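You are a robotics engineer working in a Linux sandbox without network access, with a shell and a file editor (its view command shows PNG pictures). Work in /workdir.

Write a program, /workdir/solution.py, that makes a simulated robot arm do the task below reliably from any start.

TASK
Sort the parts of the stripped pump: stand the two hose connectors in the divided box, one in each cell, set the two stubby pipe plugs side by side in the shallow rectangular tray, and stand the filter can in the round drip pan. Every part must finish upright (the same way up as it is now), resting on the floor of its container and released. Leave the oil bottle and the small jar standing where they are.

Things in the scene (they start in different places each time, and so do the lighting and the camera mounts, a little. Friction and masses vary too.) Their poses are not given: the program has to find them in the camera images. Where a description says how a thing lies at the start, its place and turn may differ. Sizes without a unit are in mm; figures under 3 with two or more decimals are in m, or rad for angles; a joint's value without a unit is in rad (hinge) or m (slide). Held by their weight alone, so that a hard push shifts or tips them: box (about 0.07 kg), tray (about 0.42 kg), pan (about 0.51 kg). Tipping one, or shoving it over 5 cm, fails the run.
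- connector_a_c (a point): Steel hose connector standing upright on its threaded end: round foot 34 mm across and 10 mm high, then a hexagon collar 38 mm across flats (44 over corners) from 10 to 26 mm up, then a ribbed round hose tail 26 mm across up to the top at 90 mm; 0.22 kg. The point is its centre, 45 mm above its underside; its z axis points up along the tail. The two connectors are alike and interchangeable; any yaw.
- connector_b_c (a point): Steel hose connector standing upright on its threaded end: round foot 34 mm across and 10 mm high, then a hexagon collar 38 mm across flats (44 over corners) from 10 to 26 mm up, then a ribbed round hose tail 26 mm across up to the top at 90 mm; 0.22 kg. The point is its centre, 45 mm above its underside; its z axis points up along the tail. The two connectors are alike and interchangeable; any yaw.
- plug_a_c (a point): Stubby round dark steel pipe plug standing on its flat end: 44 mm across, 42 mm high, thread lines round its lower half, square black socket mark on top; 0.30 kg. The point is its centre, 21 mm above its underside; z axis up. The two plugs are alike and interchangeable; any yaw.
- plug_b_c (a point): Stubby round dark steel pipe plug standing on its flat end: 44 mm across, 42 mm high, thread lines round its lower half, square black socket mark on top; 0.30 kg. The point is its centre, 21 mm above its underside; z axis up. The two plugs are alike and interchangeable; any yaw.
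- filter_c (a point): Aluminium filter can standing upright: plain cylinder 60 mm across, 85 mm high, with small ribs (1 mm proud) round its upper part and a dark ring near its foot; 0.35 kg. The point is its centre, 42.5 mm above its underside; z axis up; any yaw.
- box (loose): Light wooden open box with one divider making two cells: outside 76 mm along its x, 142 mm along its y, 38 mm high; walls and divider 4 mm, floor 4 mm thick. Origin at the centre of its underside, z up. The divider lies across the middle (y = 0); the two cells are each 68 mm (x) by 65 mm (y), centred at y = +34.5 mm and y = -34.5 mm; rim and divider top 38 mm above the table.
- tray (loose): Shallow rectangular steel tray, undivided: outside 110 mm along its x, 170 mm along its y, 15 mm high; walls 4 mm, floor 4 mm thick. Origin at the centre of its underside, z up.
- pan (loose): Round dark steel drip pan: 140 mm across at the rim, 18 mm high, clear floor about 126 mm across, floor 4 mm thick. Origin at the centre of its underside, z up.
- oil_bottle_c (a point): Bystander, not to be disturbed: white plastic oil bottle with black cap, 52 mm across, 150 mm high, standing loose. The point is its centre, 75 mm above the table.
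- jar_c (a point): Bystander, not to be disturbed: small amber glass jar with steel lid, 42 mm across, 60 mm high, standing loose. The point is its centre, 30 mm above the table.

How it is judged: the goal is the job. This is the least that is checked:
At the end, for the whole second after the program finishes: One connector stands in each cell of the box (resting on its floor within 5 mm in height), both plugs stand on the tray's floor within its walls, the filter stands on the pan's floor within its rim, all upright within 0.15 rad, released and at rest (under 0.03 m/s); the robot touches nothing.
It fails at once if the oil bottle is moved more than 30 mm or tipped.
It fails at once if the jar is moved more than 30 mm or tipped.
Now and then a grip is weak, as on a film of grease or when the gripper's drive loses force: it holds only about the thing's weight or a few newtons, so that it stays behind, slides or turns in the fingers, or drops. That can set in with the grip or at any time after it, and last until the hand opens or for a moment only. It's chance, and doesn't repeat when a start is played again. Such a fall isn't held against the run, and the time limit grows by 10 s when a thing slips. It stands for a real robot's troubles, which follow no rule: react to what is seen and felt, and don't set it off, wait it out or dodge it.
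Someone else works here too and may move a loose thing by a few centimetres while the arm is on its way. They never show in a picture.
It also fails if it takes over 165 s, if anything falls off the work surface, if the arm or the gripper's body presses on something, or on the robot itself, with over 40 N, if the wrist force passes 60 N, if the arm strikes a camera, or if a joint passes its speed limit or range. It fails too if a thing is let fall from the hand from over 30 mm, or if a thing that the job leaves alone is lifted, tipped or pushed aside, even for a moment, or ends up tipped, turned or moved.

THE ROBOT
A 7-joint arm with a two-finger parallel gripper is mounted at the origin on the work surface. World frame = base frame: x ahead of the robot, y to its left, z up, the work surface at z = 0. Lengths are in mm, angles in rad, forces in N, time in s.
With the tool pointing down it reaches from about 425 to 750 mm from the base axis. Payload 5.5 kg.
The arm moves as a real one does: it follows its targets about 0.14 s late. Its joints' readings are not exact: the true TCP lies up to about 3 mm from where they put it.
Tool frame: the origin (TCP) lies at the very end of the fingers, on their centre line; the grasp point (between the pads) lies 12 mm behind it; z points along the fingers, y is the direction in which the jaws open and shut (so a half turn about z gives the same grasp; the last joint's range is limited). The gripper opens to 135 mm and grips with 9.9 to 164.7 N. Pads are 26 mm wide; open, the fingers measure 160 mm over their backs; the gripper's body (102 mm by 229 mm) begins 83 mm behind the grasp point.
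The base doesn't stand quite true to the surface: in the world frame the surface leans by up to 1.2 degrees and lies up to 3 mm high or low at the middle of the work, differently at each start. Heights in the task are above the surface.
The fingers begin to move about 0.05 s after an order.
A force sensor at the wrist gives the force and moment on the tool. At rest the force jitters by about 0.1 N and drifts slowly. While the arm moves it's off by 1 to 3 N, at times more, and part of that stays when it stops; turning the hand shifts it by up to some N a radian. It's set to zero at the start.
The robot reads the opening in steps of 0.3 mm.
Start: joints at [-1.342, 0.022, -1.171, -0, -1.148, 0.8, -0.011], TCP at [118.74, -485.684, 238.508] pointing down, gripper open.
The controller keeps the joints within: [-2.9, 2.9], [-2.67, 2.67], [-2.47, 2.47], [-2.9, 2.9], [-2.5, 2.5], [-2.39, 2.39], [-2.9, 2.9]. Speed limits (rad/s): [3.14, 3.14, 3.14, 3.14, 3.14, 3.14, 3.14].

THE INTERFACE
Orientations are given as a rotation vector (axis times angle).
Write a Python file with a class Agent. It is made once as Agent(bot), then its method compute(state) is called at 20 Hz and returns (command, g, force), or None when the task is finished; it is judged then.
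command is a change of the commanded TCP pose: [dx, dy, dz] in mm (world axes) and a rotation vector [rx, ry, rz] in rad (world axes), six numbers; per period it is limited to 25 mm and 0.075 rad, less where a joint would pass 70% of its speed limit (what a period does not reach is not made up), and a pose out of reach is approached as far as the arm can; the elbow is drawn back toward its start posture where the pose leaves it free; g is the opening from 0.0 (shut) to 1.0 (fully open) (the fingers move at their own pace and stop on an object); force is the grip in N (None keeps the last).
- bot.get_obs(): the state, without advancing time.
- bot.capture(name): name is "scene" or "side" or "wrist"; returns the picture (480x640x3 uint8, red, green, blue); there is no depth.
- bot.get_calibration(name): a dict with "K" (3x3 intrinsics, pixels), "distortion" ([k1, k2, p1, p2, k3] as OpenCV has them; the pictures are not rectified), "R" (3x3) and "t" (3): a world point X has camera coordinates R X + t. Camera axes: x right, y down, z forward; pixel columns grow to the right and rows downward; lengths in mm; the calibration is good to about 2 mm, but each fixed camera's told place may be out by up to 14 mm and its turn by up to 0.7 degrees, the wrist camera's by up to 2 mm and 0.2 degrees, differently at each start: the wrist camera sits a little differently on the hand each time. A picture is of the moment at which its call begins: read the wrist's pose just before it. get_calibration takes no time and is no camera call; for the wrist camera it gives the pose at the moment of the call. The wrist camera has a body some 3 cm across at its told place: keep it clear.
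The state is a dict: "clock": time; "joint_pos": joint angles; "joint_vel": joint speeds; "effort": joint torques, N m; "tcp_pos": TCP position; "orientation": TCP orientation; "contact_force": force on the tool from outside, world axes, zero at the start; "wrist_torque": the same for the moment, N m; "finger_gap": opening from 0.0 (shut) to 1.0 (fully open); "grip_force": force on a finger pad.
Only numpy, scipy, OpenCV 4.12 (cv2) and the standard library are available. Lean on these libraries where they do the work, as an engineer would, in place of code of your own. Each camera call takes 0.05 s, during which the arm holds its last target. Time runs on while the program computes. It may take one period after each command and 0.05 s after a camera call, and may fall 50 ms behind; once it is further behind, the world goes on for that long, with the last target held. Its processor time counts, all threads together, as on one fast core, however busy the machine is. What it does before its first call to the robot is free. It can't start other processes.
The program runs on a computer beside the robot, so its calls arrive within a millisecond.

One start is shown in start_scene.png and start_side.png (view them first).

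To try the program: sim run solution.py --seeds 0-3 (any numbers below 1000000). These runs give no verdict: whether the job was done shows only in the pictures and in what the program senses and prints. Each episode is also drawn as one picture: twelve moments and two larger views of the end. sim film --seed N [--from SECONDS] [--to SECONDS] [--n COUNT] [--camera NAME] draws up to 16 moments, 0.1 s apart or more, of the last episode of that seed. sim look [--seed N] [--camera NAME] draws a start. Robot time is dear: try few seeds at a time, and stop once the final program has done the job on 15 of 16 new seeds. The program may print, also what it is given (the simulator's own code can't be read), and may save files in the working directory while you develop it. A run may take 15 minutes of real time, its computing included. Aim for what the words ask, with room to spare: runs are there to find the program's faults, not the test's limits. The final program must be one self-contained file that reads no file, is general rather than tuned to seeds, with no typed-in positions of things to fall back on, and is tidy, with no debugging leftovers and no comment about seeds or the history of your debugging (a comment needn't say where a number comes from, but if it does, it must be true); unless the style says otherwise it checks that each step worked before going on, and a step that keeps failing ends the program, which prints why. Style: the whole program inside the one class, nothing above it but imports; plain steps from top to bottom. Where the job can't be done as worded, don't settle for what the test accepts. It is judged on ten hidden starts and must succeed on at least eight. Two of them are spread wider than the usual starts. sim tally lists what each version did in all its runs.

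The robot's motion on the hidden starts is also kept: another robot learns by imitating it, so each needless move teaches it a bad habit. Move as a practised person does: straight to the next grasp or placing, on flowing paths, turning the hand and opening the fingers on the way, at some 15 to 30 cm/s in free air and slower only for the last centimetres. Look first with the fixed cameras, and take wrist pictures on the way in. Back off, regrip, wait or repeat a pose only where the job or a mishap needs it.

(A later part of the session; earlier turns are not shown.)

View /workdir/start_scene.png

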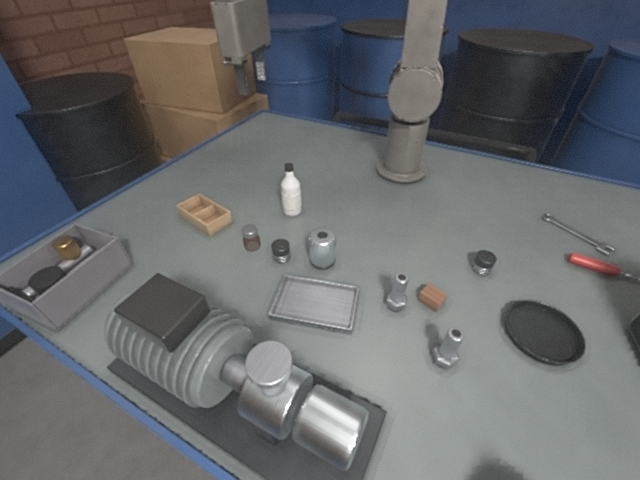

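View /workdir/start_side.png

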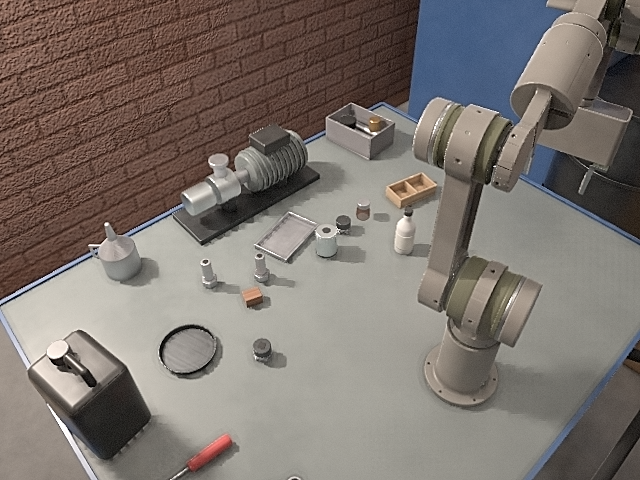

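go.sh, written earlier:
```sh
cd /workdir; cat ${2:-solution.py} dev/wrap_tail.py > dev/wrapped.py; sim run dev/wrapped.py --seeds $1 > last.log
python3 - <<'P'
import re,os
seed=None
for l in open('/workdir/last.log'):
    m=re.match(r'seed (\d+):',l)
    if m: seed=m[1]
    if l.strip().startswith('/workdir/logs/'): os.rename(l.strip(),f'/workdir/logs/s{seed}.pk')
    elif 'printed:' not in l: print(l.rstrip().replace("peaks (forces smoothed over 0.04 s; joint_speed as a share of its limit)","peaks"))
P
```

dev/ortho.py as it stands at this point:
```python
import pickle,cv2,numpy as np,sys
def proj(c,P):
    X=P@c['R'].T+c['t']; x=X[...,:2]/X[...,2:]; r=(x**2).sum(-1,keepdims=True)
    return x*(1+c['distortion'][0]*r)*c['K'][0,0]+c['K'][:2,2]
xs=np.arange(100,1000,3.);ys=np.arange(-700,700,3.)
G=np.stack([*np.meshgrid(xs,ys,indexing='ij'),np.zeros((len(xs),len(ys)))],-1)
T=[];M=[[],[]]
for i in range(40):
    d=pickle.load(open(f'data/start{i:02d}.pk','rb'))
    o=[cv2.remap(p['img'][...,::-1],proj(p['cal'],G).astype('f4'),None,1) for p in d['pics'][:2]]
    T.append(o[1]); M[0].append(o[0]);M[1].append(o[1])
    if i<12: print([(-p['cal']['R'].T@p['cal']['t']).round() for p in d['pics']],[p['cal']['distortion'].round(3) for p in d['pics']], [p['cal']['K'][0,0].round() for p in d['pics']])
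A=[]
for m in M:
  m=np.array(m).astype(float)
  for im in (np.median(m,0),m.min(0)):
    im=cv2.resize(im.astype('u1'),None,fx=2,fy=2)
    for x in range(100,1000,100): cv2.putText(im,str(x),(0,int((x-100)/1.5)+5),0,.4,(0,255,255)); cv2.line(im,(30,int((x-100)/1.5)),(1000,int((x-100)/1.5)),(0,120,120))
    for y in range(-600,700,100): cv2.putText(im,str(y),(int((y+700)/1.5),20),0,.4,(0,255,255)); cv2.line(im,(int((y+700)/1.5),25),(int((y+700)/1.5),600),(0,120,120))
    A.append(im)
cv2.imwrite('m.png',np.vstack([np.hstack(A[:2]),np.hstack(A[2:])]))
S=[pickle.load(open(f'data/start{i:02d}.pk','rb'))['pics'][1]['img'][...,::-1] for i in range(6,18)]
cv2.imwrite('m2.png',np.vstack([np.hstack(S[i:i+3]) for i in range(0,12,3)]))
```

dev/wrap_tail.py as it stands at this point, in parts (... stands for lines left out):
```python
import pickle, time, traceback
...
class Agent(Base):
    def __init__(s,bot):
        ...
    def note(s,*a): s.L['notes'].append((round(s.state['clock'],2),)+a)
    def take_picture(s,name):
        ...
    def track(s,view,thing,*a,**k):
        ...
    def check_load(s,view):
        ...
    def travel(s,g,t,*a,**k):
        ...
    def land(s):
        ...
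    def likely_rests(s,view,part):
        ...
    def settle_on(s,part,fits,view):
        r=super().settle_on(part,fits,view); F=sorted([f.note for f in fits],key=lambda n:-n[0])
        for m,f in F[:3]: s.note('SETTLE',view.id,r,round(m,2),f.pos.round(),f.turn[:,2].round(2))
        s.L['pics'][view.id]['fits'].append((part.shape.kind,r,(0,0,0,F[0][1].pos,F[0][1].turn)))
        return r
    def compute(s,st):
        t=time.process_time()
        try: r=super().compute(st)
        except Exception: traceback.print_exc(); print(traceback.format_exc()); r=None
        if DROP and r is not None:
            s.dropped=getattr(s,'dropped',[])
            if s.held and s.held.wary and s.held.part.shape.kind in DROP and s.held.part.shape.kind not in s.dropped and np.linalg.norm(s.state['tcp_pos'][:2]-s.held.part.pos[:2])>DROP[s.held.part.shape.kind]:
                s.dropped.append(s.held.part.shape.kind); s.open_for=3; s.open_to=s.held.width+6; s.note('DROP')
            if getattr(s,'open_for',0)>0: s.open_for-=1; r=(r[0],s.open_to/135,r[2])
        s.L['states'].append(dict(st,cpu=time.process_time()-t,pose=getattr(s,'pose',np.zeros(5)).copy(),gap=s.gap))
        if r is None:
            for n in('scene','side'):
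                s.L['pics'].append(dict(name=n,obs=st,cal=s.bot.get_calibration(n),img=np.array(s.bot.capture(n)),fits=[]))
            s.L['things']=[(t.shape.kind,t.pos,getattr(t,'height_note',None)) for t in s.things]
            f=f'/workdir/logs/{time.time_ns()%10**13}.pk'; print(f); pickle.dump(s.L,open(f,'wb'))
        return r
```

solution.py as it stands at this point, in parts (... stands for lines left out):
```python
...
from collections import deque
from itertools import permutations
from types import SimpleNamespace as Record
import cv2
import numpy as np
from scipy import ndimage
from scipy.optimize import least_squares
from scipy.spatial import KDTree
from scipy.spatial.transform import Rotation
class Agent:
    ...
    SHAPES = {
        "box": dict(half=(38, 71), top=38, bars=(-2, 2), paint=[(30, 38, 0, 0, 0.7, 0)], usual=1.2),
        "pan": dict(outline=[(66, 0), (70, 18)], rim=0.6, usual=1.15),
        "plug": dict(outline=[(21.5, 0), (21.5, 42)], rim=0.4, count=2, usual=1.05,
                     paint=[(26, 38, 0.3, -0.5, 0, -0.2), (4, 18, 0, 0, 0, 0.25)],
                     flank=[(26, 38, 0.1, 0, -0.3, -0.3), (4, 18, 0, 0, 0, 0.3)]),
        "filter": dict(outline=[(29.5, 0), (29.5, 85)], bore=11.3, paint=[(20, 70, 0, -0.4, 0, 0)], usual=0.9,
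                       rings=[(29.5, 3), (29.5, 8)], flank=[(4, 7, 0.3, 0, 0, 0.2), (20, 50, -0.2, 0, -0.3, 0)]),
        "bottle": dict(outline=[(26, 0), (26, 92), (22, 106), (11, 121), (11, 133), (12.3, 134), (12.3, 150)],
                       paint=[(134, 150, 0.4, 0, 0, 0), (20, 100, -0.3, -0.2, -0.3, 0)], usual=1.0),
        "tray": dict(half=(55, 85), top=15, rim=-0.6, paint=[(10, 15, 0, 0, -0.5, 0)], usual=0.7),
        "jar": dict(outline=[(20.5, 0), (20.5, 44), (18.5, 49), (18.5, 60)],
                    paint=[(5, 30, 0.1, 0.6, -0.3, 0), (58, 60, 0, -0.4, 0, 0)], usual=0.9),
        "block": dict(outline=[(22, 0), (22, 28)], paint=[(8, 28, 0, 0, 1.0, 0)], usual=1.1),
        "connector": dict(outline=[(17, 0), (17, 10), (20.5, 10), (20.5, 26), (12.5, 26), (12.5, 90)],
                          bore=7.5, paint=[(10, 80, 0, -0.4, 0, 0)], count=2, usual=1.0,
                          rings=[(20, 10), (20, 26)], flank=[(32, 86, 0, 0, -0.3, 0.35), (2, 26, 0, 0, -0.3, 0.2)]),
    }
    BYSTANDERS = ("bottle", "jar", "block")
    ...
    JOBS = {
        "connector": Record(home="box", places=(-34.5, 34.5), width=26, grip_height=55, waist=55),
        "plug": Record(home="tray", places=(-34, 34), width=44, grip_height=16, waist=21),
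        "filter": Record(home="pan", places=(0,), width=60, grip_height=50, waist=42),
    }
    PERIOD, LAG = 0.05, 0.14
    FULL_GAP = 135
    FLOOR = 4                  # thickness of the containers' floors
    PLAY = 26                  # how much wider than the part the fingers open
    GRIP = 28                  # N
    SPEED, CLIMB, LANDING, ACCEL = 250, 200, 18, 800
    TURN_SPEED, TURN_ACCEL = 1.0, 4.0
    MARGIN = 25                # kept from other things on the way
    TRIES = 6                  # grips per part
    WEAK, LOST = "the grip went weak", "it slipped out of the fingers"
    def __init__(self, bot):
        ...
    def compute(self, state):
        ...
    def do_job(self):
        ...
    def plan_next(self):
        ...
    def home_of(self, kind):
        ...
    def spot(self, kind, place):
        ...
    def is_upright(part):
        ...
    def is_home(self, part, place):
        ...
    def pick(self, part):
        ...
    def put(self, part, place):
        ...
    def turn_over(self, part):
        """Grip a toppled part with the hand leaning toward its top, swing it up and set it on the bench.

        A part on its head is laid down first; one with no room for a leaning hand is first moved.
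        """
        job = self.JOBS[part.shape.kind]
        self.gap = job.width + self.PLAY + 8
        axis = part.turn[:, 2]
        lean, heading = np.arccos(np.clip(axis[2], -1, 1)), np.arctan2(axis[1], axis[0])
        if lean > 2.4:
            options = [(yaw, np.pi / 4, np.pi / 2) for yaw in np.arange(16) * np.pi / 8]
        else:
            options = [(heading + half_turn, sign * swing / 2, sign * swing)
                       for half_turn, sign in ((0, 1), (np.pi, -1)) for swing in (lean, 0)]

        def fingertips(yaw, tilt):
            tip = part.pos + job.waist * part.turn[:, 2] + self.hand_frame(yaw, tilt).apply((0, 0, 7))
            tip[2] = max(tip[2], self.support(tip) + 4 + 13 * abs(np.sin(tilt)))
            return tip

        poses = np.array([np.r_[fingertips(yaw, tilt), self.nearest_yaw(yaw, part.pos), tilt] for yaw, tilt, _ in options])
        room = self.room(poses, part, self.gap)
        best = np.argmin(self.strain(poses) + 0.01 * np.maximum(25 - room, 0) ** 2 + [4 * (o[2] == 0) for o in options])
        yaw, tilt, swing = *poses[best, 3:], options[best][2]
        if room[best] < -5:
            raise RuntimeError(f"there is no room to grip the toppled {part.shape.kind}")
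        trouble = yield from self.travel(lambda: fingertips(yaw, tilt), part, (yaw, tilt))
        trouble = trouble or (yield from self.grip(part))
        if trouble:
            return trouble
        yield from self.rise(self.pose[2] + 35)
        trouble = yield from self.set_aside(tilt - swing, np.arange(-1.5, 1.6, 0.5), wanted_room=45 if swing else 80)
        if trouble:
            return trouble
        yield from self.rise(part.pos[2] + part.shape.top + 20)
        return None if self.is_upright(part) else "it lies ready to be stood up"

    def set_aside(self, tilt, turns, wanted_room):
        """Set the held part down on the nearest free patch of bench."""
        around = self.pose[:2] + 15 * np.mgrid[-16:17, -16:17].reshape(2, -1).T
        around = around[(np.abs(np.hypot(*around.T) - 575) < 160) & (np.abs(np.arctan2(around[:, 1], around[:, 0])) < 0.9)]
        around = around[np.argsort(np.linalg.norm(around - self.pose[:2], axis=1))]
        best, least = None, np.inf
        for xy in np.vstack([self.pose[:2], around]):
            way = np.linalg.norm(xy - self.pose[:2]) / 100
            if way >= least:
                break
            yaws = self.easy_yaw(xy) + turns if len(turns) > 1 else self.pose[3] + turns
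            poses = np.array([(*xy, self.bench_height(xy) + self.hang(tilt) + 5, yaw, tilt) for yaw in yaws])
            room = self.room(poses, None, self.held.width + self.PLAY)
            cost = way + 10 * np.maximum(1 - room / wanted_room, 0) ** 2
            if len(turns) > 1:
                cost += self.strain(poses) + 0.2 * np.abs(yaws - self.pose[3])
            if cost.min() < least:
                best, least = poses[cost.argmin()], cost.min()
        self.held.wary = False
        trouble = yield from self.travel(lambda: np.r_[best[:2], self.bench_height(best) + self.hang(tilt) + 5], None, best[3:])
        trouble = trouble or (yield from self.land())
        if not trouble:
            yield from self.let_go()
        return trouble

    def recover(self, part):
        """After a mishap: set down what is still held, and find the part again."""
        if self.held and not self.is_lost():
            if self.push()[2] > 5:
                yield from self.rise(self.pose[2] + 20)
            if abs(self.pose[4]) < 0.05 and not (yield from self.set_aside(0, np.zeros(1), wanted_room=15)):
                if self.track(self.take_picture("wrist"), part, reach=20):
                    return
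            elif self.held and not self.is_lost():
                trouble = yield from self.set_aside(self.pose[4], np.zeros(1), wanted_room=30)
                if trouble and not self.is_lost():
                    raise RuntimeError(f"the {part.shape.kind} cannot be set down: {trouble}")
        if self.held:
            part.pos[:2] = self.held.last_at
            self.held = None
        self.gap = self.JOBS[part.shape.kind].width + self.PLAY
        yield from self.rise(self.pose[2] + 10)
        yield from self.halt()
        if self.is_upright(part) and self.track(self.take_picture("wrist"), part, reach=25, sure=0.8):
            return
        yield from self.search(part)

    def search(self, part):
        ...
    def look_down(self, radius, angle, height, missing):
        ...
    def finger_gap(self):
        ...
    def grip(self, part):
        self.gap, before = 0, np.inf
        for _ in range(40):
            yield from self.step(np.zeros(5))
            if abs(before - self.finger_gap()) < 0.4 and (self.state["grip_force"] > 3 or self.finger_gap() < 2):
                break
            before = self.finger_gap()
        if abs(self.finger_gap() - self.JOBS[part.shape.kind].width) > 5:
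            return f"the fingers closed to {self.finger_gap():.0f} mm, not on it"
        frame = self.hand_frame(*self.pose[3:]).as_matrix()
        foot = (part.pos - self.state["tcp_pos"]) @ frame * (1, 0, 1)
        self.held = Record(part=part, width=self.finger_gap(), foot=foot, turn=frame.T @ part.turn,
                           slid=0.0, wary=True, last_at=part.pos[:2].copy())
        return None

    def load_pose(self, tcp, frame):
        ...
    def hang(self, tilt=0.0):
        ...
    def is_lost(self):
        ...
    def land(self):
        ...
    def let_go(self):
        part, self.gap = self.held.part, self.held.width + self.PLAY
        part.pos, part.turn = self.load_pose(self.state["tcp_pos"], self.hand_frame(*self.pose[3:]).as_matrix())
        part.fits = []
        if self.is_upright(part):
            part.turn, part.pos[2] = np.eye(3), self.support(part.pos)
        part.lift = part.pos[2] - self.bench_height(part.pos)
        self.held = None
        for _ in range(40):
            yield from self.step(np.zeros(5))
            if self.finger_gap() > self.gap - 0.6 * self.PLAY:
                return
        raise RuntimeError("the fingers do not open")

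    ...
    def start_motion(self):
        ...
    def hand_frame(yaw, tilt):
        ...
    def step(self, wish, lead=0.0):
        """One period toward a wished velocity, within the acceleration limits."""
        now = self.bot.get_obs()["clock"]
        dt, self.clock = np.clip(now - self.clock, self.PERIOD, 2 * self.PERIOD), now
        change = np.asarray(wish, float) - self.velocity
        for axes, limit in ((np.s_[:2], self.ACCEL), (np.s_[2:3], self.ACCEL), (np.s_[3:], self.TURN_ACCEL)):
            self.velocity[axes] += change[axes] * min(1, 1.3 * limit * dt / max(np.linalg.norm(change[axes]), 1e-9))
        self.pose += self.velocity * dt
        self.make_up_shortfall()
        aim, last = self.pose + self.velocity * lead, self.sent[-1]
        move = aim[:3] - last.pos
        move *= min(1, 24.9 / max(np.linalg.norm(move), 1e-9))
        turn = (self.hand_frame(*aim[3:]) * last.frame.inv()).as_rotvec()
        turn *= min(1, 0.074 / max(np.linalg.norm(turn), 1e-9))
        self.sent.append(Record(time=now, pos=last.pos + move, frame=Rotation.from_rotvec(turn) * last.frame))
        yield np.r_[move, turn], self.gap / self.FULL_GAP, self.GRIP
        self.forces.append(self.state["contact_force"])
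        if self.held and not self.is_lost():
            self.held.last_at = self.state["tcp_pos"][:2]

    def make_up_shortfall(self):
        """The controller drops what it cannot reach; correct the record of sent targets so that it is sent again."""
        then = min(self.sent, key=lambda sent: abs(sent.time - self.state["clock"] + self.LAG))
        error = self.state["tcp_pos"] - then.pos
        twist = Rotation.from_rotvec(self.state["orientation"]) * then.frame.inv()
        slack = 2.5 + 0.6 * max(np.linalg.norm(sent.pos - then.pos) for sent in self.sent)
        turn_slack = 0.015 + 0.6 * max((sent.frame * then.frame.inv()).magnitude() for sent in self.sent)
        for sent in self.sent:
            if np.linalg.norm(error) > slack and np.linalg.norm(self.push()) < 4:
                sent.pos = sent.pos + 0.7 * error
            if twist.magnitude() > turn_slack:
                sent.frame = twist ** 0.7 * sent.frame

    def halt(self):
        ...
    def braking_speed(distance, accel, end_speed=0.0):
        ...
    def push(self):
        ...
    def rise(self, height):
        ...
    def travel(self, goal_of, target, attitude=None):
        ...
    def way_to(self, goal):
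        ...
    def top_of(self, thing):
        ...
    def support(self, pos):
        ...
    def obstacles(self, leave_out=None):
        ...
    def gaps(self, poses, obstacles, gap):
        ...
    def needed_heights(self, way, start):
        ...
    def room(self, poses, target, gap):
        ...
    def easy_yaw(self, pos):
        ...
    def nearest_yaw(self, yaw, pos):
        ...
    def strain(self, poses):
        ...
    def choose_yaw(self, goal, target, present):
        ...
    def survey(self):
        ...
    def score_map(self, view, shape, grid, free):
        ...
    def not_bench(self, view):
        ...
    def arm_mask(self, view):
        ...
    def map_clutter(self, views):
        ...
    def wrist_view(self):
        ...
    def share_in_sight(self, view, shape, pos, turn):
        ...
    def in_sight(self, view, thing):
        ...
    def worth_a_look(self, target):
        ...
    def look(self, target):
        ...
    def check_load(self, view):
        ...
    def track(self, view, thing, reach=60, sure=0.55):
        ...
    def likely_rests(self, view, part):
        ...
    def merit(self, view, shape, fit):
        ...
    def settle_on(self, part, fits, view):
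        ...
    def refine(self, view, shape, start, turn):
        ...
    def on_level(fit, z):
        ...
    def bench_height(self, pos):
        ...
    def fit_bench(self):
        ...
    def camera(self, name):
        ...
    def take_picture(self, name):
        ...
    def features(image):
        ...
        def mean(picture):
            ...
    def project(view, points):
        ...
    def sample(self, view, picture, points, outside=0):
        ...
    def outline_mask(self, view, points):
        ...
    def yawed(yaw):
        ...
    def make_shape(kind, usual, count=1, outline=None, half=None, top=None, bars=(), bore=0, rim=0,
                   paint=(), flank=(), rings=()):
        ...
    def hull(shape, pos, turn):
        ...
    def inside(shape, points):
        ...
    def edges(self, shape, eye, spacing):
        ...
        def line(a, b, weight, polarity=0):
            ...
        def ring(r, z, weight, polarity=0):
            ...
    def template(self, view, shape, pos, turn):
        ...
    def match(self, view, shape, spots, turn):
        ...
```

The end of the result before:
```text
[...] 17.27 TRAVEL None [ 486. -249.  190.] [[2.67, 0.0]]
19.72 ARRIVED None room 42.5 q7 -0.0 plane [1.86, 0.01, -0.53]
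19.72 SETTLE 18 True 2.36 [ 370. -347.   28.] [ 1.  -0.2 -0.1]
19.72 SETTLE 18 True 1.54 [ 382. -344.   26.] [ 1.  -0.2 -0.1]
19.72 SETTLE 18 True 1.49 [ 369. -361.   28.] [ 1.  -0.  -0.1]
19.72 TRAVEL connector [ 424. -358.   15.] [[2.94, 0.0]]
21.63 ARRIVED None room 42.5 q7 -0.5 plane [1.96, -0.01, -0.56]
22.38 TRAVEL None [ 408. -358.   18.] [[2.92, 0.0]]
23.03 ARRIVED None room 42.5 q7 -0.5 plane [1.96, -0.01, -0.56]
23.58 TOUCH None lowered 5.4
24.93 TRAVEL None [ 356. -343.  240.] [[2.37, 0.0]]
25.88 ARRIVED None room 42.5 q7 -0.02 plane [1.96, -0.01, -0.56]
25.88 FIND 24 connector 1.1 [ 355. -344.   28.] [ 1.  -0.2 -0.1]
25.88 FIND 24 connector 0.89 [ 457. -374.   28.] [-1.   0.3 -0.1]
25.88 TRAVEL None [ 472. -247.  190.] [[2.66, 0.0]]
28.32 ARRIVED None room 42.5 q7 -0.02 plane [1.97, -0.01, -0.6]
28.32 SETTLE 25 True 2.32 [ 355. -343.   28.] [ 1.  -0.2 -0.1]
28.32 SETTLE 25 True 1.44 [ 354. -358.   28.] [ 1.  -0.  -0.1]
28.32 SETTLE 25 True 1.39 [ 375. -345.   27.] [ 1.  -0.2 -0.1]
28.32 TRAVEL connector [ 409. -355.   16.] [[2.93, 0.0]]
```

```bash
cd /workdir; cat >> dev/show.py <<'E'
if mode=='f':
    S=L['states']; F=np.array([s['contact_force'] for s in S])
    for i in range(10,len(S)):
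        d=F[i]-np.median(F[i-10:i-4],0)
        if np.linalg.norm(d)>t0+12*(t0==0): s=S[i]; print(round(s['clock'],2),s['tcp_pos'],s['pose'],d,round(s['finger_gap']*135,1),round(s['grip_force']))
E
python3 dev/show.py f 5; python3 dev/show.py s 5 18.2 19.5;  python3 dev/show.py N 5 0 10
```

```text
4.97 [ 428.5 -244.6   48.3] [ 431.4 -250.2   63.2    2.3    0. ] [-4.5  2.5 28. ] 59.6 28
6.87 [ 503.3 -367.1   50.8] [ 503.2 -366.3   50.9    1.7    0. ] [-3.   0.1 17.9] 59.6 28
10.22 [461.4 -25.2  54.3] [472.5 -35.5  69.3   1.7   0. ] [-5.2 -0.8 27.8] 25.5 28
20.73 [432.7 -42.    6.2] [432.9 -43.4   6.2   3.    0. ] [-3.3 -0.  16.1] 25.5 28
20.78 [432.7 -42.    6. ] [432.9 -43.4   6.2   3.    0. ] [-6.6  0.7 25.4] 25.5 28
29.71 [434.3 -40.6   5.7] [434.6 -41.9   5.7   3.    0. ] [-2.2  0.5 12.4] 26.4 26
29.76 [434.3 -40.6   5.6] [434.6 -41.9   5.7   3.    0. ] [-5.1  1.  22. ] 26.4 26
38.9 [435.4 -39.8   0.3] [434.9 -39.8   0.3   3.1   0. ] [-0.4 -0.1 20.5] 25.8 21
38.95 [435.9 -39.8   0.3] [434.9 -39.8   0.3   3.1   0. ] [-0.9  0.2 16.7] 25.8 17
39.0 [436.  -40.4   0.3] [434.9 -39.8   0.3   3.1   0. ] [ -2.8 -18.6  19.4] 30.0 10
39.05 [435.9 -41.5   0.4] [434.9 -39.8   2.9   3.1   0. ] [ -3.8 -30.2  28.4] 38.0 15
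39.1 [435.8 -43.2   0.5] [434.9 -39.8   8.1   3.1   0. ] [ -5.6 -43.7  39.3] 46.0 20
39.15 [435.7 -44.7   0.7] [434.9 -39.8  15.9   3.1   0. ] [ -7.5 -33.9  28.3] 49.5 15
39.3 [435.  -42.3   8.1] [434.9 -39.8  45.9   3.1   0. ] [  0.6   0.5 -19.9] 51.6 0
39.35 [434.1 -41.6  16.8] [434.9 -39.8  55.9   3.1   0. ] [  2.2  10.1 -20.7] 51.9 0
39.4 [434.1 -41.1  27.2] [434.9 -39.8  65.9   3.1   0. ] [  3.1  23.9 -23.7] 51.9 0
39.45 [434.6 -40.8  38.2] [434.9 -39.8  75.9   3.1   0. ] [  2.5  22.8 -23.3] 51.9 0
39.5 [435.3 -40.7  48.9] [434.9 -39.8  85.9   3.1   0. ] [  3.6  24.6 -23.8] 51.9 0
39.55 [435.8 -40.7  59.1] [434.9 -39.8  95.9   3.1   0. ] [  2.5  16.4 -13.1] 51.9 0
48.45 [436.7 -40.6   9.2] [436.4 -39.3   7.9   3.1   0. ] [-3.5  0.3 16.8] 25.5 28
57.37 [435.4 -38.   12.4] [435.3 -40.   12.4   3.    0. ] [-4.8  1.2 22. ] 25.8 27
57.42 [435.4 -38.   12.3] [435.3 -40.   12.4   3.    0. ] [-6.5  1.7 28.6] 25.8 27
18.22 [477.7 -80.6   8.8] [477.9 -73.4  10.9] [2.69, 0.0] [-2.1 -2.2 -0.3] 59.9 0.0 5
18.27 [477.7 -80.6   6.2] [477.9 -73.4  10.3] [2.69, 0.0] [-1.6 -1.3 -0.7] 59.9 0.0 5
18.32 [477.7 -80.6   4.3] [477.9 -73.4   9.9] [2.69, 0.0] [-1.9 -1.3 -0.2] 59.9 0.0 4
18.37 [477.8 -80.7   2.9] [477.9 -73.4   9.7] [2.69, 0.0] [-1.8 -1.3  0.2] 59.9 0.0 5
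18.42 [477.8 -80.7   2. ] [477.9 -73.4   9.6] [2.69, 0.0] [-1.  -1.6 -0.5] 59.9 0.0 5
18.47 [477.8 -80.6   2. ] [477.9 -73.4   9.5] [2.69, 0.0] [-0.6 -3.1  0.2] 59.9 0.0 5
18.52 [477.9 -79.8   2. ] [477.9 -73.4   9.5] [2.69, 0.0] [-0.8 -2.1  0.1] 59.9 0.0 2
18.57 [478. -79.   2.] [477.9 -73.4   9.5] [2.69, 0.0] [-0.7 -2.1  0.2] 59.9 0.0 1
18.62 [478.4 -77.4   2.3] [477.9 -73.4   9.5] [2.69, 0.0] [-1.4 -1.7 -0.3] 55.8 0.0 1
18.67 [478.6 -75.5   3.4] [477.9 -73.4   9.5] [2.69, 0.0] [-0.8 -1.6 -0.5] 47.5 0.0 1
18.72 [477.5 -73.8   4.5] [477.9 -73.4   9.5] [2.69, 0.0] [-1.6 -1.1 -0.3] 38.3 0.0 1
18.77 [476.7 -72.7   5.8] [477.9 -73.4   9.5] [2.69, 0.0] [-1.4 -1.6  0.2] 28.2 0.0 1
18.82 [476.6 -72.1   7. ] [477.9 -73.4   9.5] [2.69, 0.0] [-1.2 -1.2 -2. ] 25.5 28.0 1
18.87 [476.8 -71.7   7.9] [477.9 -73.4  12.1] [2.69, 0.0] [-1.4 -1.3 -1.7] 25.5 28.0 0
18.92 [477.1 -71.5   8.8] [477.9 -73.4  17.3] [2.69, 0.0] [-1.4 -1.4 -1.9] 25.5 28.0 1
18.97 [477.3 -71.3  10. ] [477.9 -73.4  25.1] [2.69, 0.0] [-1.4 -1.1 -2.7] 25.5 28.0 1
19.02 [477.3 -71.2  12.4] [477.9 -73.4  35.1] [2.69, 0.0] [-1.4 -0.7 -3.5] 25.5 28.0 1
19.07 [477.3 -71.1  16.8] [477.9 -73.4  44.3] [2.69, 0.0] [-1.9 -0.9 -3.3] 25.5 28.0 1
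19.12 [477.3 -71.1  23.4] [477.9 -73.4  52. ] [2.69, 0.0] [-1.5 -0.9 -4. ] 25.5 28.0 1
19.17 [477.5 -71.6  31.8] [477.9 -73.4  58.3] [2.69, 0.0] [-2.3 -1.7 -2.6] 25.5 28.0 1
19.22 [477.8 -72.   40.6] [477.9 -73.4  63.3] [2.69, 0.0] [-0.4 -2.  -1.5] 25.5 28.0 1
19.27 [478.1 -72.1  48.8] [469.2 -67.6  63.3] [2.74, 0.0] [-0.2 -2.1 -0.7] 25.5 28.0 111
19.38 [478.3 -72.1  62. ] [457.2 -59.6  63. ] [2.84, 0.0] [ 0.4 -3.1  0.1] 25.5 28.0 16
19.48 [474.7 -68.4  68.3] [451.6 -55.9  60.3] [2.89, 0.0] [ 0.5 -1.6 -0.4] 25.5 28.0 21
1.97 TRAVEL filter [ 427. -243.   50.] []
4.57 ARRIVED None room 35.3 q7 0.32 plane [-1.51, 0.34, 0.44]
4.87 TRAVEL pan [ 498. -363.   57.] []
6.52 ARRIVED None room 38.0 q7 0.85 plane [-2.23, 0.22, 1.42]
6.82 TOUCH None lowered 2.1
7.42 TRAVEL connector [462. -26.  53.] []
9.82 ARRIVED None room 47.8 q7 1.43 plane [-1.58, 0.21, 1.46]
```

```bash
cd /workdir; python3 dev/show.py s 5 12.9 18.3 | cut -c1-75
```

```text
12.92 [ 578.2 -132.9  255.8] [ 578.2 -130.6  243.9] [2.9, 0.0] [-1.3 -2.1  
12.97 [ 576.5 -132.2  253.5] [ 578.1 -130.5  242.4] [2.91, 0.0] [-2.7 -2.3 
13.02 [ 576.2 -131.9  250.9] [ 578.1 -130.4  241.4] [2.91, 0.0] [-2.1 -2.4 
13.07 [ 576.1 -131.7  248.6] [ 578.  -130.4  240.8] [2.92, 0.0] [-1.3 -2.5 
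13.12 [ 576.3 -131.3  246.7] [ 573.3 -121.   240.8] [2.96, 0.0] [-1.5 -1.9 
15.22 [ 577.6 -126.7  244.2] [ 569.8 -114.   240.8] [2.98, 0.0] [-0.6 -4.1 
15.27 [ 576.7 -124.7  244. ] [ 565.1 -104.6  240.8] [2.99, 0.0] [-1.2 -4.2 
15.32 [ 574.4 -120.   243.9] [559.5 -93.5 240.8] [3.01, 0.0] [-0.5 -4.3 -1.
15.37 [ 570.9 -113.4  243.9] [554.  -82.3 240.8] [3.03, 0.0] [-0.5 -3.5 -0.
15.42 [ 566.7 -105.   244. ] [548.4 -71.1 240.8] [3.05, 0.0] [-0.8 -3.7 -0.
15.47 [562.  -95.2 244.1] [542.8 -59.9 240.8] [3.07, 0.0] [-2.3 -2.2 -0.4] 
15.52 [556.8 -84.7 244.3] [537.2 -48.7 240.8] [3.08, 0.0] [-2.3 -2.7 -1.9] 
15.57 [551.4 -73.7 244.4] [531.6 -37.6 240.8] [3.1, 0.0] [-1.8 -2.4 -1.4] 1
15.62 [545.9 -62.7 244.4] [526.  -26.4 240.8] [3.12, 0.0] [-1.7 -2.  -1.2] 
15.67 [540.4 -51.5 244.5] [520.4 -15.2 240.8] [3.14, 0.0] [-1.3 -4.  -0.6] 
15.72 [534.8 -40.4 244.5] [514.8  -4.  240.8] [3.16, 0.0] [-1.2 -2.4 -1.2] 
15.77 [529.2 -29.2 244.5] [509.7   6.3 240.8] [3.17, 0.0] [-1.8 -2.9 -1.1] 
15.82 [523.6 -18.  244.5] [505.2  15.3 239.3] [3.19, 0.0] [-1.  -3.7 -0.5] 
15.87 [518.1  -7.  244.5] [501.4  22.9 236.3] [3.2, 0.0] [-0.8 -4.6  0.3] 1
15.92 [512.8   3.3 244.2] [498.2  29.2 232.5] [3.21, 0.0] [-3.3 -2.2  0.4] 
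15.97 [508.1  12.7 243.2] [495.7  34.3 228.2] [3.22, 0.0] [-3.1 -2.4  0.8] 
16.02 [503.9  21.  241. ] [493.7  38.3 223.6] [3.22, 0.0] [-1.9 -2.1  0.7] 
16.07 [500.3  28.1 238. ] [492.2  41.2 219.1] [3.23, 0.0] [-2.2 -2.3  0.5] 
16.12 [497.3  33.9 234.2] [491.2  43.3 212.8] [3.23, 0.0] [-1.7 -2.6  0.9] 
16.17 [494.9  38.7 230.1] [490.5  44.7 207.4] [3.23, 0.0] [-1.7 -2.8 -0.1] 
16.22 [493.   42.4 225.3] [490.   45.6 202.9] [3.23, 0.0] [-1.6 -2.8  0.3] 
16.27 [491.6  45.1 220.1] [489.8  46.1 199.3] [3.24, 0.0] [-1.4 -2.7  0.4] 
16.32 [490.6  47.1 214.9] [489.7  46.3 196.4] [3.24, 0.0] [-1.4 -2.8 -0.2] 
16.37 [489.9  48.4 210. ] [489.6  46.5 194.2] [3.24, 0.0] [-1.5 -2.1 -0.3] 
16.42 [489.2  49.1 205.7] [489.6  46.5 192.6] [3.24, 0.0] [-1.4 -3.4  0.1] 
16.47 [488.7  49.6 202.2] [489.5  46.6 191.5] [3.24, 0.0] [-0.7 -2.6 -0.2] 
16.52 [488.4  49.8 199.5] [489.5  46.6 190.9] [3.24, 0.0] [-1.4 -3.  -0.1] 
16.57 [488.1  49.9 197.4] [488.3  36.3 179.1] [3.18, 0.0] [-1.1 -2.2 -1.2] 
16.97 [487.9  50.  194. ] [486.3  15.6 164.4] [3.08, 0.0] [-0.6 -2.9  2.4] 
17.07 [488.   45.  186.1] [485.2   4.5 156.6] [3.03, 0.0] [-0.2 -0.1  1.9] 
17.12 [487.5  38.1 179.3] [484.1  -6.7 148.6] [2.98, 0.0] [-0.7  0.3  2.1] 
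17.17 [487.1  26.1 169.1] [483.  -17.9 140.4] [2.93, 0.0] [ 1.8 -2.   1.2] 
17.22 [486.1  11.9 157.6] [481.9 -29.1 132. ] [2.88, 0.0] [ 0.8 -3.7 -1.3] 
17.27 [484.8  -1.7 146.8] [481.  -38.9 123.6] [2.84, 0.0] [ 0.6 -3.   1.9] 
17.32 [483.5 -14.3 137.2] [480.2 -47.3 115.4] [2.8, 0.0] [-2.9 -4.   2.3] 7
17.37 [482.3 -25.9 128.3] [479.5 -54.2 107.2] [2.77, 0.0] [-2.4 -3.3  1.9] 
17.42 [481.4 -36.4 119.9] [478.9 -59.7  99.3] [2.75, 0.0] [-2.1 -2.5  0.9] 
17.47 [480.7 -45.6 112.2] [478.5 -64.1  92.3] [2.73, 0.0] [-1.9 -2.9 -0.8] 
17.52 [480.4 -53.4 105.1] [478.1 -70.7  80.3] [2.7, 0.0] [-1.2 -3.   1.5] 6
17.62 [480.2 -65.8  91.3] [478.  -71.9  71.6] [2.69, 0.0] [-2.2 -2.6 -0.2] 
17.67 [479.8 -70.   85.2] [477.9 -72.6  61.6] [2.69, 0.0] [-2.4 -2.3  0.3] 
17.72 [479.5 -73.5  78. ] [477.9 -73.   52.6] [2.69, 0.0] [-1.  -2.5  0.1] 
17.77 [479.3 -76.1  69.5] [477.9 -73.2  44.6] [2.69, 0.0] [-1.2 -1.  -1. ] 
17.82 [479.1 -77.8  60.1] [477.9 -73.3  37.5] [2.69, 0.0] [-2.1 -1.6 -0.8] 
17.87 [478.7 -78.9  50.7] [477.9 -73.4  31.3] [2.69, 0.0] [-1.5 -3.1 -1.7] 
17.92 [478.4 -79.6  41.9] [477.9 -73.4  26.1] [2.69, 0.0] [-0.6 -2.4 -1. ] 
17.97 [478.1 -80.   34. ] [477.9 -73.4  21.8] [2.69, 0.0] [-1.6 -1.8 -1.6] 
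18.02 [477.9 -80.2  27.1] [477.9 -73.4  18.2] [2.69, 0.0] [-0.9 -1.2  0.4] 
18.07 [477.8 -80.4  21.2] [477.9 -73.4  15.5] [2.69, 0.0] [-0.4 -1.7 -0.3] 
18.12 [477.7 -80.4  16.2] [477.9 -73.4  13.4] [2.69, 0.0] [-1.  -1.3 -0.3] 
18.17 [477.7 -80.5  12. ] [477.9 -73.4  11.9] [2.69, 0.0] [-1.6 -1.8  0. ] 
18.22 [477.7 -80.6   8.8] [477.9 -73.4  10.9] [2.69, 0.0] [-2.1 -2.2 -0.3] 
18.27 [477.7 -80.6   6.2] [477.9 -73.4  10.3] [2.69, 0.0] [-1.6 -1.3 -0.7]
```

```bash
cd /workdir; python3 - <<'E'
exec(open('dev/ed.py').read())
between("        then = min(self.sent","    def halt",'''        then = ([self.sent[0]] + [sent for sent in self.sent if sent.time < self.state["clock"] - self.LAG])[-1]
        error = self.state["tcp_pos"] - then.pos
        twist = Rotation.from_rotvec(self.state["orientation"]) * then.frame.inv()
        slack = 2 + 0.8 * max(np.linalg.norm(sent.pos - then.pos) for sent in self.sent)
        turn_slack = 0.01 + 0.8 * max((sent.frame * then.frame.inv()).magnitude() for sent in self.sent)
        for sent in self.sent:
            if np.linalg.norm(error) > slack and np.linalg.norm(self.push()) < 4:
                sent.pos = sent.pos + error * (1 - slack / np.linalg.norm(error))
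            if twist.magnitude() > turn_slack:
                sent.frame = twist ** (1 - turn_slack / twist.magnitude()) * sent.frame

''')
rep("dt, self.clock = np.clip(now - self.clock, self.PERIOD, 2 * self.PERIOD), now","dt = np.clip(now - self.clock, self.PERIOD, 2 * self.PERIOD) if now - self.clock < 4 * self.PERIOD else self.PERIOD\n        self.clock = now")
rep("""        for _ in range(40):
            yield from self.step(np.zeros(5))
            if abs(before""","""        for i in range(40):
            # Easing up a little keeps the settling arm from pressing the part onto the bench.
            yield from self.step([0, 0, 8 * (i < 5), 0, 0])
            if abs(before""")
rep("""        trouble = yield from self.set_aside(tilt - swing, np.arange(-1.5, 1.6, 0.5), wanted_room=45 if swing else 80)
        if trouble:
            return trouble
        yield from self.rise(part.pos[2] + part.shape.top + 20)
        return None if self.is_upright(part) else "it lies ready to be stood up"
""","""        if swing:
            trouble = yield from self.set_aside(tilt - swing, 45, twists=np.arange(-2, 2.1, 0.5))
        else:
            trouble = yield from self.set_aside(0, 110, twists=np.array([-1.5, 1.5]))
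        if not trouble:
            yield from self.rise(self.top_of(part) + 10)
        return trouble
""")
rep("def set_aside(self, tilt, turns, wanted_room):","def set_aside(self, tilt, wanted_room, twists=None):")
rep('free patch of bench."""','free patch of bench, with one of some twists of the last joint."""')
rep("self.easy_yaw(xy) + turns if len(turns) > 1 else self.pose[3] + turns","self.pose[3:4] if twists is None else self.easy_yaw(xy) + twists")
rep("if len(turns) > 1:","if twists is not None:")
rep("self.set_aside(0, np.zeros(1), wanted_room=15)","self.set_aside(0, 15)"); rep("self.set_aside(self.pose[4], np.zeros(1), wanted_room=30)","self.set_aside(self.pose[4], 30)")
rep("(np.abs(np.hypot(*around.T) - 575) < 160)","(np.abs(np.hypot(*around.T) - 570) < 135)")
save()
E
bash dev/go.sh 5-6 "connector=90"; for s in 5 6; do python3 dev/show.py N $s 5 60 | grep -v -e FIND -e SETTLE | head -34; python3 dev/show.py f $s; done
```

```text
seed 5: ran (38.44 s, 6.09 s of it while the program computed)
  peaks: {'wrist_N': 23.28, 'joint_speed': 0.4}
    11.3 s, connector: it slipped out of the fingers
    Stopped at 37.0 s: the connector could not be put away in 6 tries
seed 6: ran (36.55 s, 5.45 s of it while the program computed)
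  peaks: {'wrist_N': 15.88, 'joint_speed': 0.46}
    6.0 s, connector: it slipped out of the fingers
    18.1 s, connector: the connector is not where it was
    Stopped at 35.1 s: the connector could not be put away in 6 tries
seed 5 drawn, picture: /workdir/pics/film_64_5.png
seed 6 drawn, picture: /workdir/pics/film_64_6.png
2 run
5.21 TRAVEL pan [ 498. -363.   58.] []
6.81 ARRIVED None room 38.1 q7 0.85 plane [-2.23, 0.22, 1.4]
7.11 TOUCH None lowered 2.1
7.71 TRAVEL connector [462. -26.  53.] []
10.11 ARRIVED None room 48.0 q7 1.43 plane [-1.65, 0.26, 1.48]
10.41 TRAVEL box [ 597. -153.   63.] []
11.01 DROP
11.31 ARRIVED it slipped out of the fingers room 34.9 q7 1.26 plane [-1.7, 0.24, 1.48]
11.76 TRAVEL None [ 572. -125.  240.] [[2.93, 0.0]]
13.36 ARRIVED None room 34.9 q7 0.01 plane [-1.7, 0.24, 1.48]
13.36 TRAVEL None [494.  25. 190.] [[3.19, 0.0]]
17.04 ARRIVED None room 34.9 q7 -0.01 plane [-1.67, 0.14, 1.47]
17.04 TRAVEL connector [ 473. -102.    9.] [[2.94, 0.0]]
18.89 ARRIVED None room 34.9 q7 -0.02 plane [-1.72, 0.14, 1.45]
19.69 TRAVEL None [443. -27.  17.] [[1.58, 0.0]]
21.85 ARRIVED None room 34.9 q7 1.48 plane [-1.82, 0.13, 1.42]
22.25 TOUCH None lowered 3.3
22.85 TRAVEL connector [443. -27.  10.] [[1.58, 0.0]]
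23.65 ARRIVED None room 34.9 q7 1.49 plane [-1.91, 0.12, 1.4]
24.45 TRAVEL None [444. -27.  16.] [[1.58, 0.0]]
25.31 ARRIVED None room 34.9 q7 1.49 plane [-1.95, 0.12, 1.39]
25.76 TOUCH None lowered 4.5
26.36 TRAVEL connector [444. -27.   9.] [[1.58, 0.0]]
27.16 ARRIVED None room 34.9 q7 1.49 plane [-2.0, 0.12, 1.37]
27.96 TRAVEL None [445. -27.  16.] [[1.58, 0.0]]
28.78 ARRIVED None room 34.9 q7 1.49 plane [-1.97, 0.12, 1.38]
29.28 TOUCH None lowered 6.0
29.88 TRAVEL connector [445. -28.   9.] [[1.58, 0.0]]
30.68 ARRIVED None room 34.9 q7 1.48 plane [-1.93, 0.12, 1.39]
31.48 TRAVEL None [445. -28.  16.] [[1.58, 0.0]]
32.3 ARRIVED None room 34.9 q7 1.49 plane [-1.87, 0.13, 1.41]
32.85 TOUCH None lowered 6.4
33.45 TRAVEL connector [446. -27.   8.] [[1.58, 0.0]]
34.25 ARRIVED None room 34.9 q7 1.49 plane [-1.87, 0.13, 1.41]
7.16 [ 503.2 -367.2   51.4] [ 503.1 -366.4   51.5    1.7    0. ] [-2.7 -0.3 18. ] 59.6 28
22.25 [443.5 -27.1  12.4] [443.4 -27.4  12.4   1.6   0. ] [-3.5 -0.5 22.1] 25.5 28
22.3 [443.6 -27.   12.3] [443.4 -27.4  12.4   1.6   0. ] [-6.2 -0.9 29.2] 25.5 28
25.76 [444.3 -27.6  11.2] [444.2 -27.4  11.2   1.6   0. ] [-4.4  2.2 22.3] 25.5 28
25.81 [444.3 -27.6  11.1] [444.2 -27.4  11.2   1.6   0. ] [-6.4  3.  29.3] 25.5 28
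29.33 [444.9 -27.9  10.7] [444.8 -27.4  10.9   1.6   0. ] [-3.8  3.5 21.9] 25.5 28
32.85 [445.5 -27.8  10.3] [445.4 -27.8  10.3   1.6   0. ] [-4.1  2.7 21.7] 25.5 28
32.9 [445.5 -27.8  10.2] [445.4 -27.8  10.3   1.6   0. ] [-6.   3.3 29.3] 25.5 28
36.44 [445.9 -27.9   9.9] [445.9 -27.3   9.9   1.6   0. ] [-3.2  2.3 18.4] 25.5 28
36.49 [446.  -27.9   9.8] [445.9 -27.3   9.9   1.6   0. ] [-4.8  2.9 25.5] 25.5 28
5.6 DROP
5.95 ARRIVED it slipped out of the fingers room 43.8 q7 0.79 plane [0.93, -0.25, -0.54]
6.45 TRAVEL None [ 550. -322.  240.] [[2.61, 0.0]]
7.55 ARRIVED None room 43.8 q7 0.02 plane [0.93, -0.25, -0.54]
7.55 TRAVEL None [ 627. -192.  190.] [[2.84, 0.0]]
10.32 ARRIVED None room 43.8 q7 -0.01 plane [1.15, -0.2, -0.64]
10.32 TRAVEL connector [ 585. -310.   42.] [[3.38, 0.0]]
12.19 ARRIVED None room 43.8 q7 -0.73 plane [1.96, 0.28, -0.65]
12.99 TRAVEL None [ 420. -442.   50.] [[3.83, 0.0]]
14.83 ARRIVED None room 43.8 q7 -1.51 plane [2.58, 0.22, -0.78]
15.48 TOUCH None lowered 8.5
16.13 TRAVEL connector [ 417. -444.   41.] [[3.85, -0.49]]
18.08 ARRIVED the connector is not where it was room 43.8 q7 -1.2 plane [2.58, 0.22, -0.78]
18.48 TRAVEL None [ 385. -471.  240.] [[2.26, 0.0]]
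20.48 ARRIVED None room 43.8 q7 -0.03 plane [2.58, 0.22, -0.78]
20.48 TRAVEL None [ 511. -338.  190.] [[2.56, 0.0]]
23.0 ARRIVED None room 43.8 q7 -0.01 plane [2.58, 0.22, -0.76]
23.0 TRAVEL connector [ 437. -431.   17.] [[3.85, 0.0]]
26.2 ARRIVED None room 43.8 q7 -1.5 plane [2.37, 0.23, -0.8]
27.0 TRAVEL None [ 424. -449.   23.] [[3.83, 0.0]]
27.65 ARRIVED None room 43.8 q7 -1.51 plane [2.37, 0.23, -0.8]
28.05 TOUCH None lowered 3.5
28.65 TRAVEL connector [ 423. -449.   17.] [[3.84, 0.0]]
29.45 ARRIVED None room 43.8 q7 -1.52 plane [2.37, 0.23, -0.8]
30.25 TRAVEL None [ 424. -449.   23.] [[3.83, 0.0]]
30.9 ARRIVED None room 43.8 q7 -1.51 plane [2.37, 0.23, -0.8]
31.3 TOUCH None lowered 3.7
31.9 TRAVEL connector [ 424. -449.   17.] [[3.82, 0.0]]
32.7 ARRIVED None room 43.8 q7 -1.51 plane [2.37, 0.23, -0.8]
33.5 TRAVEL None [ 423. -449.   23.] [[3.83, 0.0]]
34.15 ARRIVED None room 43.8 q7 -1.51 plane [2.37, 0.23, -0.8]
34.55 TOUCH None lowered 3.7
28.05 [ 423.8 -449.5   19.6] [ 423.6 -449.2   19.6    3.8    0. ] [-0.6  3.6 17. ] 24.6 28
28.1 [ 423.8 -449.5   19.5] [ 423.6 -449.2   19.6    3.8    0. ] [-0.9  4.9 21.6] 24.6 29
31.3 [ 423.5 -449.3   19.3] [ 423.5 -448.8   19.3    3.8    0. ] [-0.4  3.3 15.5] 24.9 28
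31.35 [ 423.5 -449.3   19.3] [ 423.5 -448.8   19.3    3.8    0. ] [-1.3  4.6 20.1] 24.9 28
34.55 [ 423.4 -449.1   19.3] [ 423.4 -448.6   19.3    3.8    0. ] [-1.7  2.5 15.3] 24.9 28
34.6 [ 423.5 -449.1   19.3] [ 423.4 -448.6   19.3    3.8    0. ] [-4.   1.5 19.6] 24.9 28
```

```bash
cd /workdir; python3 - <<'E'
exec(open('dev/ed.py').read())
between("        if lean > 2.4:","        def fingertips",'''        # The options: yaw, tilt at the grip, swing, and a cost for not standing the part up.
        if lean > 2.4:
            options = [(yaw, np.pi / 4, np.pi / 2, 0) for yaw in np.arange(16) * np.pi / 8]
        else:
            swings = [(lean / 2, lean, 0), (lean / 2 - np.pi / 4, lean - np.pi / 2, 4)]
            if part.shape.top > 60:
                swings.append((lean - 1.05, lean, 0.5))
            options = [(heading + half_turn, sign * tilt, sign * swing, cost)
                       for half_turn, sign in ((0, 1), (np.pi, -1)) for tilt, swing, cost in swings]

''')
rep("for yaw, tilt, _ in options])","for yaw, tilt, *_ in options])")
rep("[4 * (o[2] == 0) for o in options])","np.array(options)[:, 3])\n        self.turn_note = np.c_[options, room, self.strain(poses)].round(1).tolist()")
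between("        if swing:\n","        if not trouble:\n            yield from self.rise(self.top_of",'''        # A part that is left lying must have room for the leaning hand that comes next.
        top_ahead = np.sign(self.held.turn[0, 2] * np.cos(tilt - swing) - self.held.turn[2, 2] * np.sin(tilt - swing))
        next_tilt = tilt - swing if abs(abs(swing) - lean) < 0.1 else top_ahead * np.pi / 4
        trouble = yield from self.set_aside(tilt - swing, 40, next_tilt)
''')
between("    def set_aside(","        self.held.wary = False",'''    def set_aside(self, tilt, wanted_room, next_tilt=None):
        """Set the held part down on the nearest free patch of bench; given a next_tilt, turn it to leave room for that."""
        around = self.pose[:2] + 20 * np.mgrid[-16:17, -16:17].reshape(2, -1).T
        around = around[(np.abs(np.hypot(*around.T) - 565) < 140) & (np.abs(np.arctan2(around[:, 1], around[:, 0])) < 0.95)]
        around = around[np.argsort(np.linalg.norm(around - self.pose[:2], axis=1))]
        hang, gap = self.hang(tilt), self.held.width + self.PLAY
        best, least = None, np.inf
        for xy in np.vstack([self.pose[:2], around]):
            way = np.linalg.norm(xy - self.pose[:2]) / 100
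            if way >= least:
                break
            yaws = self.pose[3:4] if next_tilt is None else self.easy_yaw(xy) + np.arange(-2, 2.1, 0.5)
            poses = np.array([(*xy, self.bench_height(xy) + hang, yaw, tilt) for yaw in yaws])
            room, cost = self.room(poses, None, gap), way + 0.2 * np.abs(yaws - self.pose[3])
            if next_tilt is not None:
                leaning = np.c_[poses[:, :4], np.full(len(yaws), next_tilt)]
                room, cost = np.minimum(room, self.room(leaning, None, gap)), cost + self.strain(leaning)
            cost += 15 * np.maximum(1 - room / wanted_room, 0) ** 2
            if cost.min() < least:
                best, least = poses[cost.argmin()], cost.min()
''')
save()
s=open('dev/wrap_tail.py').read()
s=s.replace("    def compute(s,st):","    def turn_over(s,part):\n        try: return (yield from super().turn_over(part))\n        finally: s.note('TURNED',s.turn_note)\n    def compute(s,st):")
open('dev/wrap_tail.py','w').write(s)
E
bash dev/go.sh 5-6 "connector=90"; for s in 5 6; do python3 dev/show.py N $s 10 60 | grep -v -e FIND -e SETTLE | head -30; python3 dev/show.py f $s; done
```

```text
seed 5: ran (65.43 s, 12.58 s of it while the program computed)
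  peaks: {'wrist_N': 17.55, 'joint_speed': 0.37}
    11.1 s, connector: it slipped out of the fingers
    27.3 s, connector: it slipped out of the fingers
    37.2 s, connector: the connector is not where it was
    47.5 s, connector: the connector is not where it was
    57.8 s, connector: the connector is not where it was
    Stopped at 63.7 s: the connector could not be put away in 6 tries
seed 6: ran (44.87 s, 3.97 s of it while the program computed)
  peaks: {'wrist_N': 18.71, 'joint_speed': 0.62}
    5.9 s, connector: it slipped out of the fingers
    All five parts are put away after 43.4 s.
seed 5 drawn, picture: /workdir/pics/film_66_5.png
seed 6 drawn, picture: /workdir/pics/film_66_6.png
2 run
10.19 TRAVEL box [ 597. -154.   63.] []
10.84 DROP
11.14 ARRIVED it slipped out of the fingers room 32.5 q7 1.17 plane [-1.59, 0.34, 1.72]
11.59 TRAVEL None [ 579. -131.  240.] [[2.92, 0.0]]
13.09 ARRIVED None room 32.5 q7 0.02 plane [-1.59, 0.34, 1.72]
13.09 TRAVEL None [486.  44. 190.] [[3.23, 0.0]]
16.82 ARRIVED None room 32.5 q7 -0.01 plane [-1.04, 0.37, 1.76]
16.82 TRAVEL connector [472. -81.   9.] [[2.78, 0.04]]
18.73 ARRIVED None room 32.5 q7 0.2 plane [-1.14, 0.37, 1.71]
19.52 TRAVEL None [433. -74.  19.] [[3.97, -0.04]]
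21.39 ARRIVED None room 32.5 q7 -0.95 plane [-1.14, 0.37, 1.71]
21.89 TOUCH None lowered 5.0
22.49 TURNED [[2.8, 0.8, 1.7, 0.0, 20.2, 8.6], [2.8, 0.0, 0.1, 4.0, 20.4, 0.0], [2.8, 0.6, 1.7, 0.5, 19.6, 4.7], [5.9, -0.8, -1.7, 0.0, 20.2, 30.1], [5.9, -0.0, -0.1, 4.0, 20.4, 21.7], [5.9, -0.6, -1.7, 0.5, 19.6, 26.2]]
22.49 TRAVEL connector [437. -72.  15.] [[0.83, -0.77]]
26.49 ARRIVED None room 32.5 q7 1.04 plane [-1.23, 0.36, 1.69]
27.29 TRAVEL None [442. -57.  52.] [[1.51, 0.77]]
27.29 ARRIVED it slipped out of the fingers room 32.5 q7 1.11 plane [-1.23, 0.36, 1.69]
27.29 TURNED [[-2.3, 0.8, 1.5, 0.0, 29.9, 1.5], [-2.3, -0.0, -0.0, 4.0, 36.9, 0.2], [-2.3, 0.5, 1.5, 0.5, 29.9, 1.2], [0.8, -0.8, -1.5, 0.0, 29.9, 1.5], [0.8, 0.0, 0.0, 4.0, 36.9, 20.9], [0.8, -0.5, -1.5, 0.5, 29.9, 1.4]]
27.68 TRAVEL None [444. -76. 240.] [[2.97, 0.0]]
30.27 ARRIVED None room 32.5 q7 0.01 plane [-1.23, 0.36, 1.69]
30.27 TRAVEL None [453.  54. 190.] [[3.26, 0.0]]
33.0 ARRIVED None room 32.5 q7 -0.02 plane [-1.25, 0.36, 1.68]
33.0 TRAVEL connector [446. -80.  11.] [[0.81, -0.82]]
37.25 ARRIVED the connector is not where it was room 32.5 q7 1.06 plane [-1.78, 0.3, 1.51]
37.25 TURNED [[-2.3, 0.8, 1.6, 0.0, 18.1, 1.3], [-2.3, 0.0, 0.1, 4.0, 24.5, 0.2], [-2.3, 0.6, 1.6, 0.5, 18.1, 1.1], [0.8, -0.8, -1.6, 0.0, 18.1, 1.3], [0.8, -0.0, -0.1, 4.0, 24.5, 20.9], [0.8, -0.6, -1.6, 0.5, 18.1, 1.3]]
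37.65 TRAVEL None [471. -35. 240.] [[3.07, 0.0]]
40.4 ARRIVED None room 32.5 q7 0.01 plane [-1.78, 0.3, 1.51]
40.4 TRAVEL None [454.  53. 190.] [[3.26, 0.0]]
43.21 ARRIVED None room 32.5 q7 -0.01 plane [-1.84, 0.29, 1.51]
43.21 TRAVEL connector [446. -80.  11.] [[0.8, -0.82]]
6.89 [ 503.5 -367.    51.2] [ 503.3 -366.1   51.2    1.7    0. ] [-2.9  0.3 19.9] 59.6 28
6.94 [ 503.5 -367.    51.1] [ 503.3 -366.1   51.2    1.7    0. ] [-3.4  1.  24.7] 59.6 28
21.89 [433.3 -74.8  14.5] [433.4 -74.4  14.5   4.   -0. ] [-2.6 -1.3 14.7] 25.5 28
21.94 [433.2 -75.1  13.9] [433.4 -74.4  14.5   4.   -0. ] [-2.9 -2.2 14.8] 25.5 28
26.64 [441.4 -74.9   8.5] [441.5 -76.7  12.4   0.8  -0.8] [-6.5  5.4  9.6] 47.5 5
10.21 ARRIVED None room 43.9 q7 -0.01 plane [1.15, -0.19, -0.64]
10.21 TRAVEL connector [ 586. -310.   42.] [[3.38, 0.05]]
12.13 ARRIVED None room 43.9 q7 -0.76 plane [1.87, 0.2, -0.65]
12.93 TRAVEL None [ 526. -447.   63.] [[2.94, 1.05]]
14.82 ARRIVED None room 43.9 q7 -1.95 plane [1.87, 0.2, -0.65]
15.37 TOUCH None lowered 4.9
16.02 TURNED [[0.2, 0.5, 1.0, 0.0, -13.3, 26.0], [0.2, -0.3, -0.6, 4.0, -6.8, 21.1], [0.2, -0.1, 1.0, 0.5, -0.9, 21.2], [3.4, -0.5, -1.0, 0.0, -13.3, 4.8], [3.4, 0.3, 0.6, 4.0, -6.8, 0.1], [3.4, 0.1, -1.0, 0.5, -0.9, 0.1]]
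16.02 TRAVEL connector [ 524. -446.   60.] []
17.87 ARRIVED None room 39.3 q7 -0.51 plane [1.5, 0.15, -0.89]
18.17 TRAVEL box [ 540. -254.   70.] []
20.02 ARRIVED None room 31.4 q7 -0.25 plane [1.47, 0.16, -0.89]
20.47 TOUCH None lowered 4.7
21.07 TRAVEL filter [577.   8.  53.] []
23.12 ARRIVED None room 65.0 q7 0.21 plane [1.8, 0.12, -0.54]
23.42 TRAVEL pan [628. 129.  62.] []
24.87 ARRIVED None room 72.5 q7 0.4 plane [1.87, 0.08, -0.51]
25.32 TOUCH None lowered 5.1
25.92 TRAVEL plug [556. 273.  17.] []
27.57 ARRIVED None room 35.4 q7 0.25 plane [2.32, -0.08, -0.34]
27.87 TRAVEL tray [428. 503.  27.] []
29.77 ARRIVED None room 31.4 q7 -0.54 plane [2.34, -0.1, -0.33]
30.07 TOUCH None lowered 1.9
30.62 TRAVEL plug [398. 198.  19.] []
32.82 ARRIVED None room 40.8 q7 -0.13 plane [2.59, -1.26, -0.13]
33.12 TRAVEL tray [442. 437.  30.] []
35.67 ARRIVED None room 22.5 q7 -0.94 plane [2.76, -1.32, -0.06]
36.07 TOUCH None lowered 4.4
36.62 TRAVEL connector [441. 292.  59.] []
38.22 ARRIVED None room 68.6 q7 -1.14 plane [2.8, -0.91, 0.1]
38.52 TRAVEL box [ 560. -321.   68.] []
15.42 [ 527.2 -446.9   58.3] [ 525.8 -446.8   58.5    2.9    1. ] [-0.8  2.2 12.7] 25.5 28
20.47 [ 540.7 -253.7   66.4] [ 540.2 -253.1   66.4    2.9    0. ] [-2.2  0.1 18.4] 25.5 28
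20.52 [ 540.9 -253.8   66.4] [ 540.2 -253.1   66.4    2.9    0. ] [-4.3  0.6 25.2] 25.5 28
25.32 [628.  127.6  57. ] [627.7 127.7  57.    2.9   0. ] [-2.3 -0.4 14.7] 59.6 28
25.37 [628.1 127.6  57. ] [627.7 127.7  57.    2.9   0. ] [-4.9 -1.3 23.4] 59.6 28
30.07 [423.3 503.5  25.6] [423.3 502.9  25.6   4.5   0. ] [-0.4 -2.8 16.8] 43.6 28
30.12 [423.4 503.6  25.6] [423.3 502.9  25.6   4.5   0. ] [-1.3 -4.1 23.4] 43.6 28
36.07 [442.2 439.5  26.7] [441.3 439.9  26.7   4.9   0. ] [ 0.2 -2.9 14.8] 43.6 28
36.12 [442.2 439.9  26.7] [441.3 439.9  26.7   4.9   0. ] [-0.7 -3.5 18.5] 43.6 28
42.72 [ 556.2 -318.1   61.3] [ 555.9 -317.7   61.3    4.9    0. ] [-1.   1.7 16.1] 25.5 28
42.77 [ 556.3 -318.1   61.2] [ 555.9 -317.7   61.3    4.9    0. ] [-2.   2.5 22.1] 25.5 28
```

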